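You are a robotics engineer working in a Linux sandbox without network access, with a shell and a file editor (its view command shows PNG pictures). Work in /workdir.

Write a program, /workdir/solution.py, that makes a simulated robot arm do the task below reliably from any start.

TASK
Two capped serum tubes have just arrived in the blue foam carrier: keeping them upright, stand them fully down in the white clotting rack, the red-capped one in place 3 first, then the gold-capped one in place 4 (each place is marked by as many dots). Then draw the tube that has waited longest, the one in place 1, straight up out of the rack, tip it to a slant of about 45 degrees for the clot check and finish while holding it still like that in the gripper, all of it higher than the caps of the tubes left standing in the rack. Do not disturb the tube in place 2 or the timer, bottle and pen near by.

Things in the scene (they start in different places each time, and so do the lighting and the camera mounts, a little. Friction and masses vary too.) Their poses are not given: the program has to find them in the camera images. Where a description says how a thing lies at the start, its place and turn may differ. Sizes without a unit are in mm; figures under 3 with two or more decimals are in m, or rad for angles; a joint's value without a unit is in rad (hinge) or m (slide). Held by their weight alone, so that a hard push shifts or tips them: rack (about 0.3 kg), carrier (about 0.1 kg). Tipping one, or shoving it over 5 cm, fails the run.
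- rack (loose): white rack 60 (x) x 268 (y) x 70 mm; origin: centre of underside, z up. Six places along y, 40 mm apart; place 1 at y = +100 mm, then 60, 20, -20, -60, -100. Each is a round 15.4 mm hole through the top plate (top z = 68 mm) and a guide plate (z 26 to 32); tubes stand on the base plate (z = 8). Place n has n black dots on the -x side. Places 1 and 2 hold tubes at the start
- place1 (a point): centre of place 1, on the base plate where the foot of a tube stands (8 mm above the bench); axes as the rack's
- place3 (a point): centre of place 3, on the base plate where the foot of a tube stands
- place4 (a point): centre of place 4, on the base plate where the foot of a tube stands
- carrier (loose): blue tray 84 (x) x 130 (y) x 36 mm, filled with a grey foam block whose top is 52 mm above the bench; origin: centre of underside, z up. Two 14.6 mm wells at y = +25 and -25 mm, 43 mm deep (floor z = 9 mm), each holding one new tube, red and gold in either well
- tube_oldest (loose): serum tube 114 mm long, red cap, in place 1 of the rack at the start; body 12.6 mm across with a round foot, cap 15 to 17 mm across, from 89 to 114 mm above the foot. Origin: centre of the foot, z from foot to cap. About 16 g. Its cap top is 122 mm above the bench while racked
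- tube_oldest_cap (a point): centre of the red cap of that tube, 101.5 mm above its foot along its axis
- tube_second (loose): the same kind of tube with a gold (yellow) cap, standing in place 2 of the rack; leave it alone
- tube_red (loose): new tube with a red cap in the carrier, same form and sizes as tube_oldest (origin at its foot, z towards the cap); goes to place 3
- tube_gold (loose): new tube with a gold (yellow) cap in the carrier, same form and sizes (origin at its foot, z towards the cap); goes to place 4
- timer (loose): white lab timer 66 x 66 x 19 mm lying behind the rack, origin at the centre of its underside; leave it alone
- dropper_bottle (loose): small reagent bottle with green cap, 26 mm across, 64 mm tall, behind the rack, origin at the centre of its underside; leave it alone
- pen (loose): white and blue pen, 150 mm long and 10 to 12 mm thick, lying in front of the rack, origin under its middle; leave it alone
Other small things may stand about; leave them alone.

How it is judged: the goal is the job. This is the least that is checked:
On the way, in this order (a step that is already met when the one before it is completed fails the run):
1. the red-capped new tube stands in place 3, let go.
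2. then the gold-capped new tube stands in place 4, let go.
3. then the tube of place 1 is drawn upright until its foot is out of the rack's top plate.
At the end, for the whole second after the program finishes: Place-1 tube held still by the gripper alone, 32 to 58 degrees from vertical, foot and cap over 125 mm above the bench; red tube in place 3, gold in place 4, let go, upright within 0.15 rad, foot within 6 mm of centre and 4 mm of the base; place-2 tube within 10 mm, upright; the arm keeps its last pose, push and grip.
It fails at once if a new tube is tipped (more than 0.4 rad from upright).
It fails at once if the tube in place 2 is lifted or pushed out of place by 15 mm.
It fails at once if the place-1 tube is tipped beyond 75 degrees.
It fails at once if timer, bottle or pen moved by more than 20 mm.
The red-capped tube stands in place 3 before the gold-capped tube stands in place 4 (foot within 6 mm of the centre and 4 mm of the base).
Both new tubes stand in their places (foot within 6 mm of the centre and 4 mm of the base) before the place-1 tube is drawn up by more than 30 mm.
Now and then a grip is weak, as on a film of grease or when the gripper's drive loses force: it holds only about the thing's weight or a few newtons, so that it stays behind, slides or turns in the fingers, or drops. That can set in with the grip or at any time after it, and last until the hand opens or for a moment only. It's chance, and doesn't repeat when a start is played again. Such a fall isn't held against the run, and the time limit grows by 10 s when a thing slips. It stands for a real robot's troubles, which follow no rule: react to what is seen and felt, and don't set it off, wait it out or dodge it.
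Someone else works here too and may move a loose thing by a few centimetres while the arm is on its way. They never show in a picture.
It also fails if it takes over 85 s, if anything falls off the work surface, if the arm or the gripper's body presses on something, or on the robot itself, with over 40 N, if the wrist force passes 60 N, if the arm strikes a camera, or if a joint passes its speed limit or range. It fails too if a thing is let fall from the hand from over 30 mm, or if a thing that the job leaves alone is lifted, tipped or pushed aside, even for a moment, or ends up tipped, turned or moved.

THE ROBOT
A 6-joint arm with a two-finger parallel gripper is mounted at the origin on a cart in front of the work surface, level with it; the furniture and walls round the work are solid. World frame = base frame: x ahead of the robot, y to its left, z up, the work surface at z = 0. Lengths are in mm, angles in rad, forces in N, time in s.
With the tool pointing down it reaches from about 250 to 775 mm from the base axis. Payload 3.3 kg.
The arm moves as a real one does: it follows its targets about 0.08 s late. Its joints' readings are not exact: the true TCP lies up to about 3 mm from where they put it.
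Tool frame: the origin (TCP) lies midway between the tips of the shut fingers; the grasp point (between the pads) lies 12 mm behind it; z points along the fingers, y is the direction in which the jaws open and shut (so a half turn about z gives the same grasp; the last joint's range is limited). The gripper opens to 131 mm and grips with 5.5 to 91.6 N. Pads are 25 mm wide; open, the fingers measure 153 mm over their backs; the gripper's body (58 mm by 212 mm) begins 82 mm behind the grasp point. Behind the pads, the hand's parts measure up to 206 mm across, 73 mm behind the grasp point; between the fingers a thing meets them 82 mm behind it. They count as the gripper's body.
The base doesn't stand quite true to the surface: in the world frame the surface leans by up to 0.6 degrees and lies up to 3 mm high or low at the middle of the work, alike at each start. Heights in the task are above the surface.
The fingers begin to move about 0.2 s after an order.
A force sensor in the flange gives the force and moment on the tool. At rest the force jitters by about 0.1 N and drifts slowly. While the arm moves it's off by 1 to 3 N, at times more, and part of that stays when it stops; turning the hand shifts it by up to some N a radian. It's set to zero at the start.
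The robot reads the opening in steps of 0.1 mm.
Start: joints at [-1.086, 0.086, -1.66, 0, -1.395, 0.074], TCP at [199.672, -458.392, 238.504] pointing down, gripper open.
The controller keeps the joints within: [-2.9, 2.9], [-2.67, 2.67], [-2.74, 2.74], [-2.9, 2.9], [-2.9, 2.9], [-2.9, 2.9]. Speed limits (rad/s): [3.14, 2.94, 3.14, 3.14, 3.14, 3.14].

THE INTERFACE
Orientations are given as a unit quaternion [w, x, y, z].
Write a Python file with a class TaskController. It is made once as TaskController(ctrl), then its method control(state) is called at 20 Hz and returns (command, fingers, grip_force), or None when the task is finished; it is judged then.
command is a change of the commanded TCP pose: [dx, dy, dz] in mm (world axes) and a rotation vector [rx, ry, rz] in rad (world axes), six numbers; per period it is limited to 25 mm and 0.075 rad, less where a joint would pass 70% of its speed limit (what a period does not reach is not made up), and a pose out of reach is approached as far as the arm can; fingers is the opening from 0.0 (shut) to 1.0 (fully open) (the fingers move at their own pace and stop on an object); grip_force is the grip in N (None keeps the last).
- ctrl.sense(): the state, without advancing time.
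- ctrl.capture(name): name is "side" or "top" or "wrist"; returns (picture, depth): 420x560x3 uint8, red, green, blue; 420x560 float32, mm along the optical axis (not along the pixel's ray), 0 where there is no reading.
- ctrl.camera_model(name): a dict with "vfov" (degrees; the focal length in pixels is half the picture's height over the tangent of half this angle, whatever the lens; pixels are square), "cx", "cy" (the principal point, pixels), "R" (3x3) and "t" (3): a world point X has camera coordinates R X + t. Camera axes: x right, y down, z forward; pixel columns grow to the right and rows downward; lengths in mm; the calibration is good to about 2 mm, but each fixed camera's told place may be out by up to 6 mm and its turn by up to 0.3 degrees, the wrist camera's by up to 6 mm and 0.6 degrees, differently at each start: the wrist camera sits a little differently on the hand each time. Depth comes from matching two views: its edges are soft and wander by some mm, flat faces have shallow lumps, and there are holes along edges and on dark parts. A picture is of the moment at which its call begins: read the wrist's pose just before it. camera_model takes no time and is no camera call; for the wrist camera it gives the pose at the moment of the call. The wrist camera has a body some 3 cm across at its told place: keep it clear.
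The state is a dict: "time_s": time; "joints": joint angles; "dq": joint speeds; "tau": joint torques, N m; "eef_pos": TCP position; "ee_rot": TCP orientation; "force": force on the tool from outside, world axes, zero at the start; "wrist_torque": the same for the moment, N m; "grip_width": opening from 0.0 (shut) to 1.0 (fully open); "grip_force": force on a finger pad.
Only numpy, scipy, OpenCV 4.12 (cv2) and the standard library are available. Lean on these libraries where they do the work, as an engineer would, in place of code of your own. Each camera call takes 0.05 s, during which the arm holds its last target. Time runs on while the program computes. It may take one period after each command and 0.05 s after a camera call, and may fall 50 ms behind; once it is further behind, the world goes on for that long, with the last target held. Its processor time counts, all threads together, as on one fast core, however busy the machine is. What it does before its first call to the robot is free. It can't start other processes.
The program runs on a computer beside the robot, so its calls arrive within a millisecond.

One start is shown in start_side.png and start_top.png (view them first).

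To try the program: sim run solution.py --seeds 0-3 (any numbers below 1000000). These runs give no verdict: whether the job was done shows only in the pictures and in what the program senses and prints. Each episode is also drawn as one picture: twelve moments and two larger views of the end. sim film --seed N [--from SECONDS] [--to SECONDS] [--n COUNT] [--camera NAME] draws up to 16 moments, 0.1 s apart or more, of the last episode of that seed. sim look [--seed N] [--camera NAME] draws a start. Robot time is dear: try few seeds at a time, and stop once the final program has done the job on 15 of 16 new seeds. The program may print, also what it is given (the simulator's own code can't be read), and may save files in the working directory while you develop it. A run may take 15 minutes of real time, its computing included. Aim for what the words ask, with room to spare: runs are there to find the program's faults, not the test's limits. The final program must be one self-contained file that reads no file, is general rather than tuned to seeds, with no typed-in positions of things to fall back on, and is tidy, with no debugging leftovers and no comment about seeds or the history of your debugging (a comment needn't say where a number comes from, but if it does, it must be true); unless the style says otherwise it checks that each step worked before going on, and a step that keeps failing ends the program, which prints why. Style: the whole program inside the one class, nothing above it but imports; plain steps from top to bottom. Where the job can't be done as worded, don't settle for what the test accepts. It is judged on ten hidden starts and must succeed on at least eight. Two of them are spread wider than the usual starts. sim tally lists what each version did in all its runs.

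View /workdir/start_side.png

View /workdir/start_top.png

```bash
cd /workdir; ls -la; sim --help; sim run --help; sim look --help; sim film --help; nproc; python3 -c "import numpy, scipy, cv2; print(numpy.__version__, scipy.__version__)"; python3 -c "import matplotlib"
```

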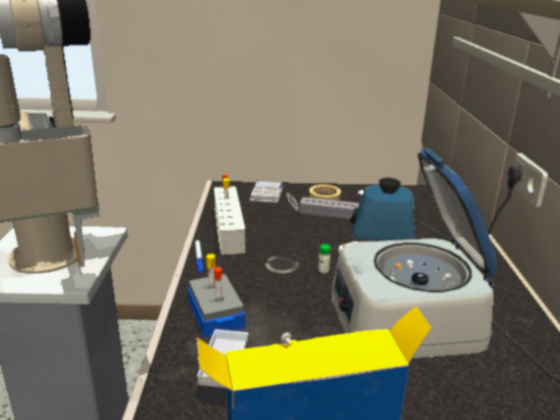

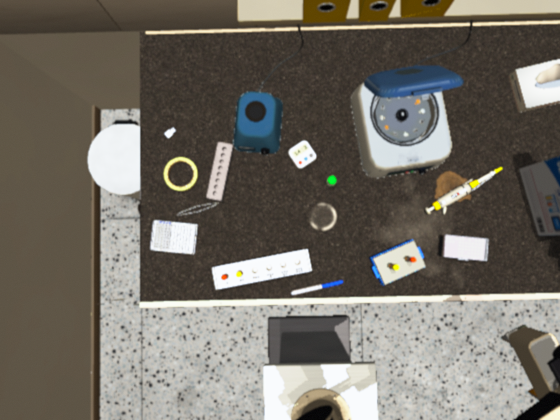

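```text
total 624
drwxr-xr-x  3 agent agent   4096 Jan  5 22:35 .
drwxr-xr-x 23 root  root    4096 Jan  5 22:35 ..
drwxr-xr-x  2 agent agent   4096 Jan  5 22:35 pics
-rw-r--r--  1 agent agent 286021 Jan  1  1970 start_side.png
-rw-r--r--  1 agent agent 337380 Jan  1  1970 start_top.png
usage: sim [-h] {run,look,film,tally} ...

positional arguments:
  {run,look,film,tally}

options:
  -h, --help            show this help message and exit
usage: sim run [-h] [--seeds SEEDS] [--film] program

positional arguments:
  program

options:
  -h, --help     show this help message and exit
  --seeds SEEDS
  --film
usage: sim look [-h] [--seed SEED] [--camera CAMERA]

options:
  -h, --help       show this help message and exit
  --seed SEED
  --camera CAMERA
usage: sim film [-h] [--seed SEED] [--from START] [--to STOP] [--n N]
                [--camera CAMERA]

options:
  -h, --help       show this help message and exit
  --seed SEED
  --from START
  --to STOP
  --n N
  --camera CAMERA
4
2.3.5 1.16.1
Traceback (most recent call last):
  File "<string>", line 1, in <module>
    import matplotlib
ModuleNotFoundError: No module named 'matplotlib'
```

```bash
cd /workdir; for s in 0 1 2 3 4 5; do sim look --seed $s --camera top; done; sim look --seed 0 --camera wrist; sim look --seed 1; ls pics; sim tally
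```

```text
picture: /workdir/pics/look_1.png
picture: /workdir/pics/look_2.png
picture: /workdir/pics/look_3.png
picture: /workdir/pics/look_4.png
picture: /workdir/pics/look_5.png
picture: /workdir/pics/look_6.png
picture: /workdir/pics/look_7.png
picture: /workdir/pics/look_8.png
look_1.png
look_2.png
look_3.png
look_4.png
look_5.png
look_6.png
look_7.png
look_8.png
no runs yet
```

```bash
cd /workdir; python3 -c "
import cv2,numpy as np
I=[cv2.imread(f'pics/look_{i}.png') for i in range(1,9)]
print([i.shape for i in I])
I=[cv2.resize(i,(560,420)) for i in I]+[np.zeros((420,560,3),np.uint8)]
cv2.imwrite('m.png',np.vstack([np.hstack(I[i:i+3]) for i in (0,3,6)]))"
```

View /workdir/m.png

```text
[(420, 560, 3), (420, 560, 3), (420, 560, 3), (420, 560, 3), (420, 560, 3), (420, 560, 3), (420, 560, 3), (420, 560, 3)]
```

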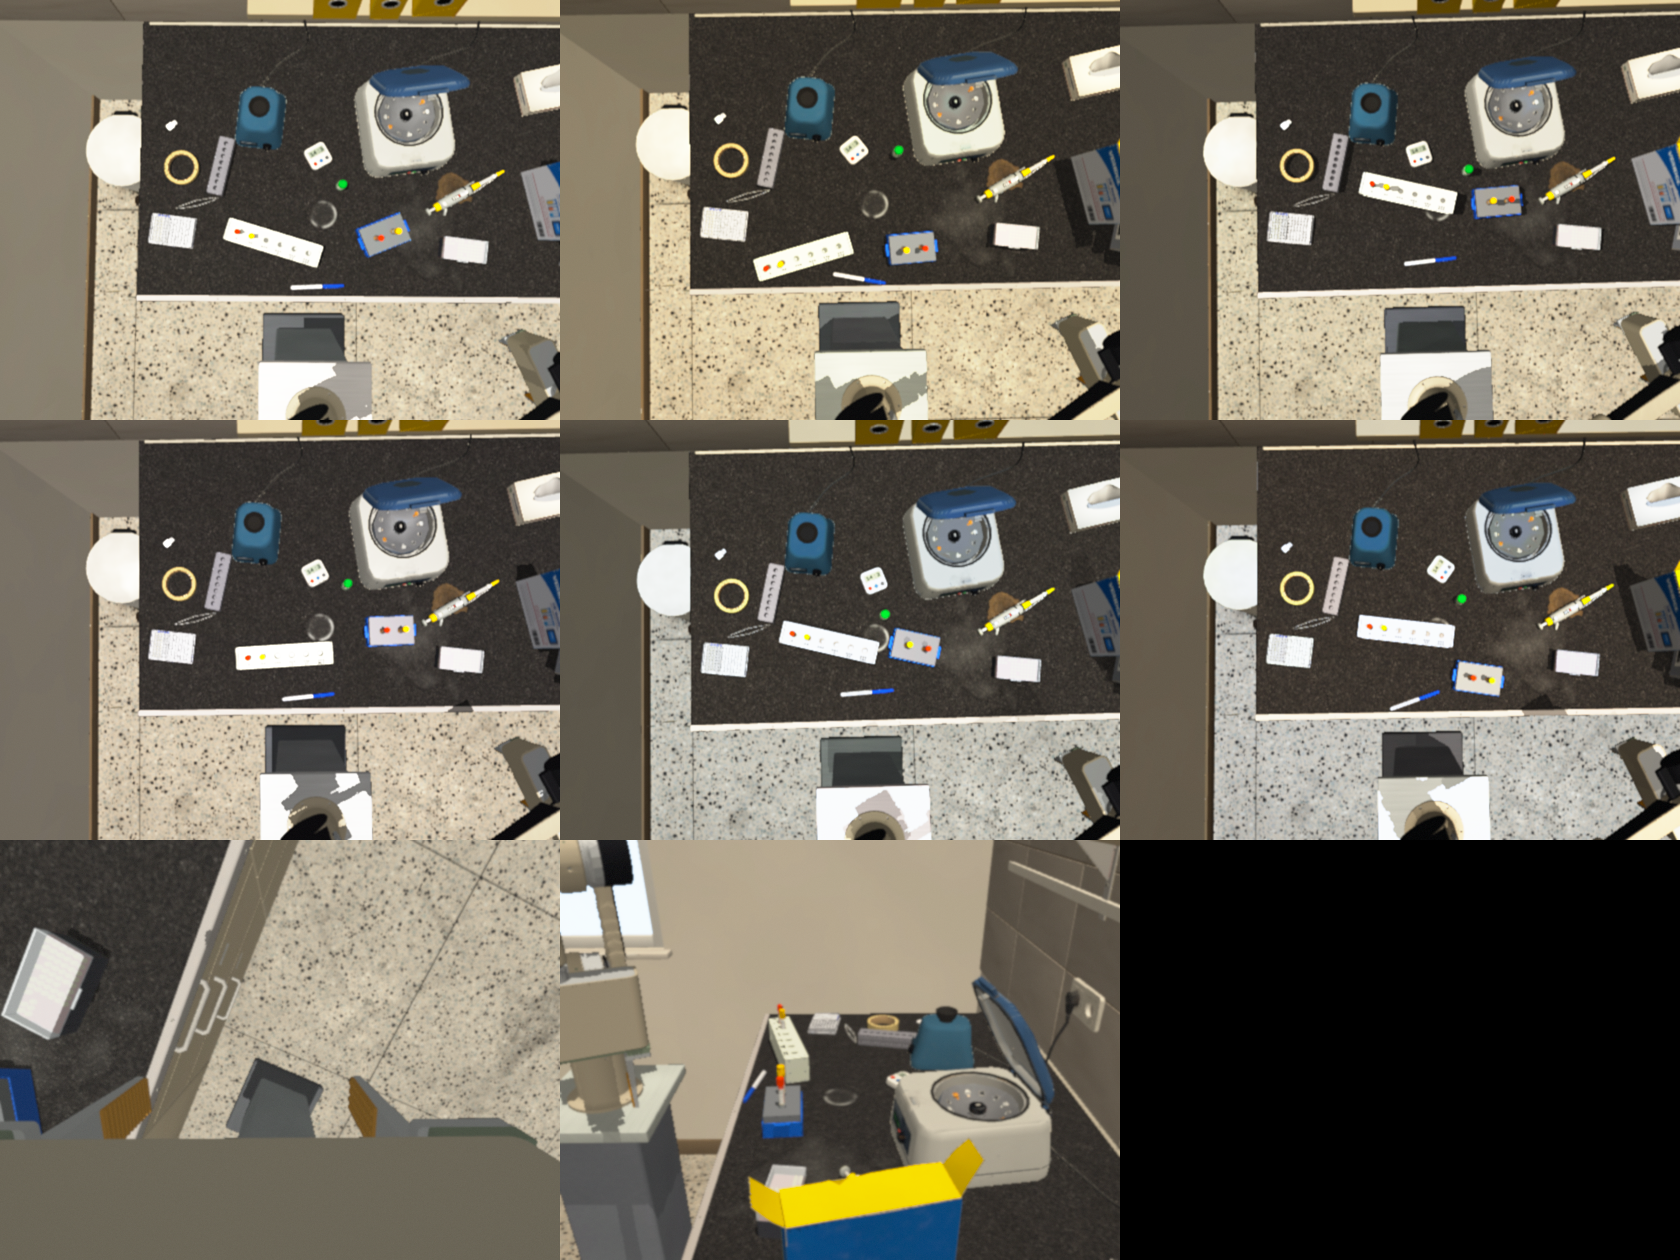

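```bash
cd /workdir; mkdir -p d; cat > probe.py <<'E'
import numpy as np, pickle
from scipy.spatial.transform import Rotation as Rot
class TaskController:
    def __init__(s,ctrl):
        s.c=ctrl; s.g=s.run(); s.f=1.0; s.D={}
    def control(s,st):
        s.st=st
        return next(s.g,None)
    def snap(s,tag,n):
        st=s.c.sense(); m=s.c.camera_model(n); im,d=s.c.capture(n)
        s.D[tag]=dict(st=st,m=m,im=im,d=d)
    def move(s,p,R,T):
        n=int(T*20); p0=s.p.copy(); rv=(R*s.R.inv()).as_rotvec(); last=0
        for i in range(1,n+1):
            u=i/n; u=u*u*(3-2*u)
            yield np.r_[(np.array(p)-p0)*(u-last),rv*(u-last)],s.f,20
            last=u
        s.p=np.array(p,float); s.R=R
        for i in range(10):
            yield np.zeros(6),s.f,20
            print(round(s.st['time_s'],2),np.round(s.st['eef_pos']-s.p,2),np.round(s.st['force'],2),s.st['grip_width'])
        print(np.round(s.st['joints'],2))
    def run(s):
        st=s.st; print(st)
        s.p=np.array(st['eef_pos']); s.R=Rot.from_quat(st['ee_rot'],scalar_first=True)
        print(s.R.as_matrix())
        for n in ('top','side','wrist'):
            s.snap(n,n); m=s.D[n]['m']; R=np.array(m['R']); print(n,m,-R.T@m['t'])
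        print('cam in tool',s.R.inv().apply(-R.T@m['t']-s.p), s.R.as_matrix().T@R.T)
        def down(yaw): return Rot.from_euler('z',yaw)*Rot.from_euler('x',np.pi)
        y0=np.arctan2(s.R.as_matrix()[1,0],s.R.as_matrix()[0,0]); print('yaw',y0)
        pickle.dump(s.D,open('d/probe.pkl','wb'))
        yield np.zeros(6),1,20
E
sim run probe.py --seeds 0
```

```text
seed 0: ran (1.5 s)
  peaks (forces smoothed over 0.04 s; joint_speed as a share of its limit): {'wrist_N': 0.03, 'joint_speed': 0.0}
  printed:
    {'time_s': 0.0, 'joints': array([-1.08601388e+00,  8.64908894e-02, -1.66076840e+00,  1.16603118e-04,
           -1.39520074e+00,  7.39677201e-02]), 'dq': array([ 0.00156706, -0.00076306, -0.00275659, -0.00102867, -0.00211735,
            0.00011503]), 'tau': array([ 8.05324343e-02, -2.23831729e+01,  1.91120247e+01, -9.70124669e-01,
            3.19336631e-03,  2.83533415e-03]), 'eef_pos': array([ 199.59888041, -458.18262739,  238.08590986]), 'ee_rot': array([-2.60415152e-04,  8.36462016e-01, -5.48024730e-01, -3.51512608e-04]), 'force': array([0., 0., 0.]), 'wrist_torque': array([-6.27189659e-05, -8.82475888e-04,  5.33818842e-04]), 'grip_force': 0.0, 'grip_width': 0.9998932764140877}
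    [[ 3.99337543e-01 -9.16803924e-01 -3.02626002e-04]
     [-9.16803558e-01 -3.99337654e-01  8.20929970e-04]
     [-8.73481776e-04 -5.03795609e-05 -9.99999617e-01]]
    top {'vfov': 43.98236652052566, 'cx': 282.2726462624518, 'cy': 204.03701858379938, 'R': array([[ 0.00269289, -0.99999254,  0.00277028],
           [-0.99817599, -0.00285505, -0.06030372],
           [ 0.06031117, -0.00260284, -0.99817623]]), 't': array([  94.39962602,  600.52949936, 1461.53406199])} [ 511.03308552   99.91760387 1494.82120713]
    side {'vfov': 43.220618028322995, 'cx': 281.6239767418402, 'cy': 211.3910942786015, 'R': array([[ 0.99945655, -0.02253332, -0.02405929],
           [-0.03122587, -0.41334293, -0.91003987],
           [ 0.01056148,  0.91029659, -0.41382192]]), 't': array([-573.1017685 ,  132.05705378, 1274.92926529])} [  563.44877199 -1118.8927928    633.98243949]
    wrist {'vfov': 71.50774836317709, 'cx': 281.18878696111125, 'cy': 208.1561382687657, 'R': array([[-9.16740144e-01, -3.99483150e-01, -8.49570411e-04],
           [-3.88086423e-01,  8.90078357e-01,  2.39059505e-01],
           [-9.47440600e-02,  2.19485152e-01, -9.71004547e-01]]), 't': array([-22.61887995, 454.86742385, 545.03135685])} [ 207.4307199  -533.52980074  420.46832831]
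    cam in tool [  72.04679644   22.89951392 -182.44657351] [[ 1.59559110e-04 -9.71213297e-01 -2.38211474e-01]
     [ 9.99999668e-01  3.45309193e-04 -7.38040955e-04]
     [ 7.99051801e-04 -2.38211277e-01  9.71213030e-01]]
    yaw -1.160002000918914
seed 0 drawn, picture: /workdir/pics/film_1_0.png
1 run
```

```bash
cd /workdir; cat > util.py <<'E'
import numpy as np, cv2, pickle
def cloud(S):
    m=S['m']; d=S['d']; f=210/np.tan(np.radians(m['vfov'])/2)
    v,u=np.mgrid[:420,:560]
    P=np.stack([(u-m['cx'])/f*d,(v-m['cy'])/f*d,d],-1)
    return (P-m['t'])@m['R']
def hmap(S,lo=-10,hi=140):
    z=cloud(S)[...,2]; c=cv2.applyColorMap(np.uint8(np.clip((z-lo)/(hi-lo),0,1)*255),cv2.COLORMAP_TURBO); c[S['d']==0]=0; return c
E
python3 -c "
from util import *
D=pickle.load(open('d/probe.pkl','rb')); S=D['top']
a=S['im'][170:310,200:440,::-1]; b=hmap(S)[170:310,200:440]
cv2.imwrite('m.png',cv2.resize(np.vstack([a,b]),None,fx=4,fy=4,interpolation=cv2.INTER_NEAREST))
P=cloud(S)
for u,v in [(238,231),(252,236),(379,238),(399,231),(290,242),(300,270),(200,270),(450,275),(300,100)]: print(P[v,u],S['im'][v,u])
"
```

View /workdir/m.png

```text
[522.55711898 213.97275195 108.33172211] [255  67   0]
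[509.37481564 176.46847078 111.16143293] [255 253   0]
[ 504.92763831 -163.11861801   99.41131923] [255  64   0]
[ 523.7510856  -215.63008535  105.17668721] [255 247   0]
[493.22935578  74.79148156  69.36878578] [254 254 252]
[412.26920518  44.64875312  -5.22614426] [49 46 43]
[412.00629875 330.2888463    1.66148513] [57 54 48]
[ 3.99454020e+02 -3.84148924e+02 -3.23840065e-01] [57 52 49]
[907.56500273  44.8495675   -8.34070057] [59 54 48]
```

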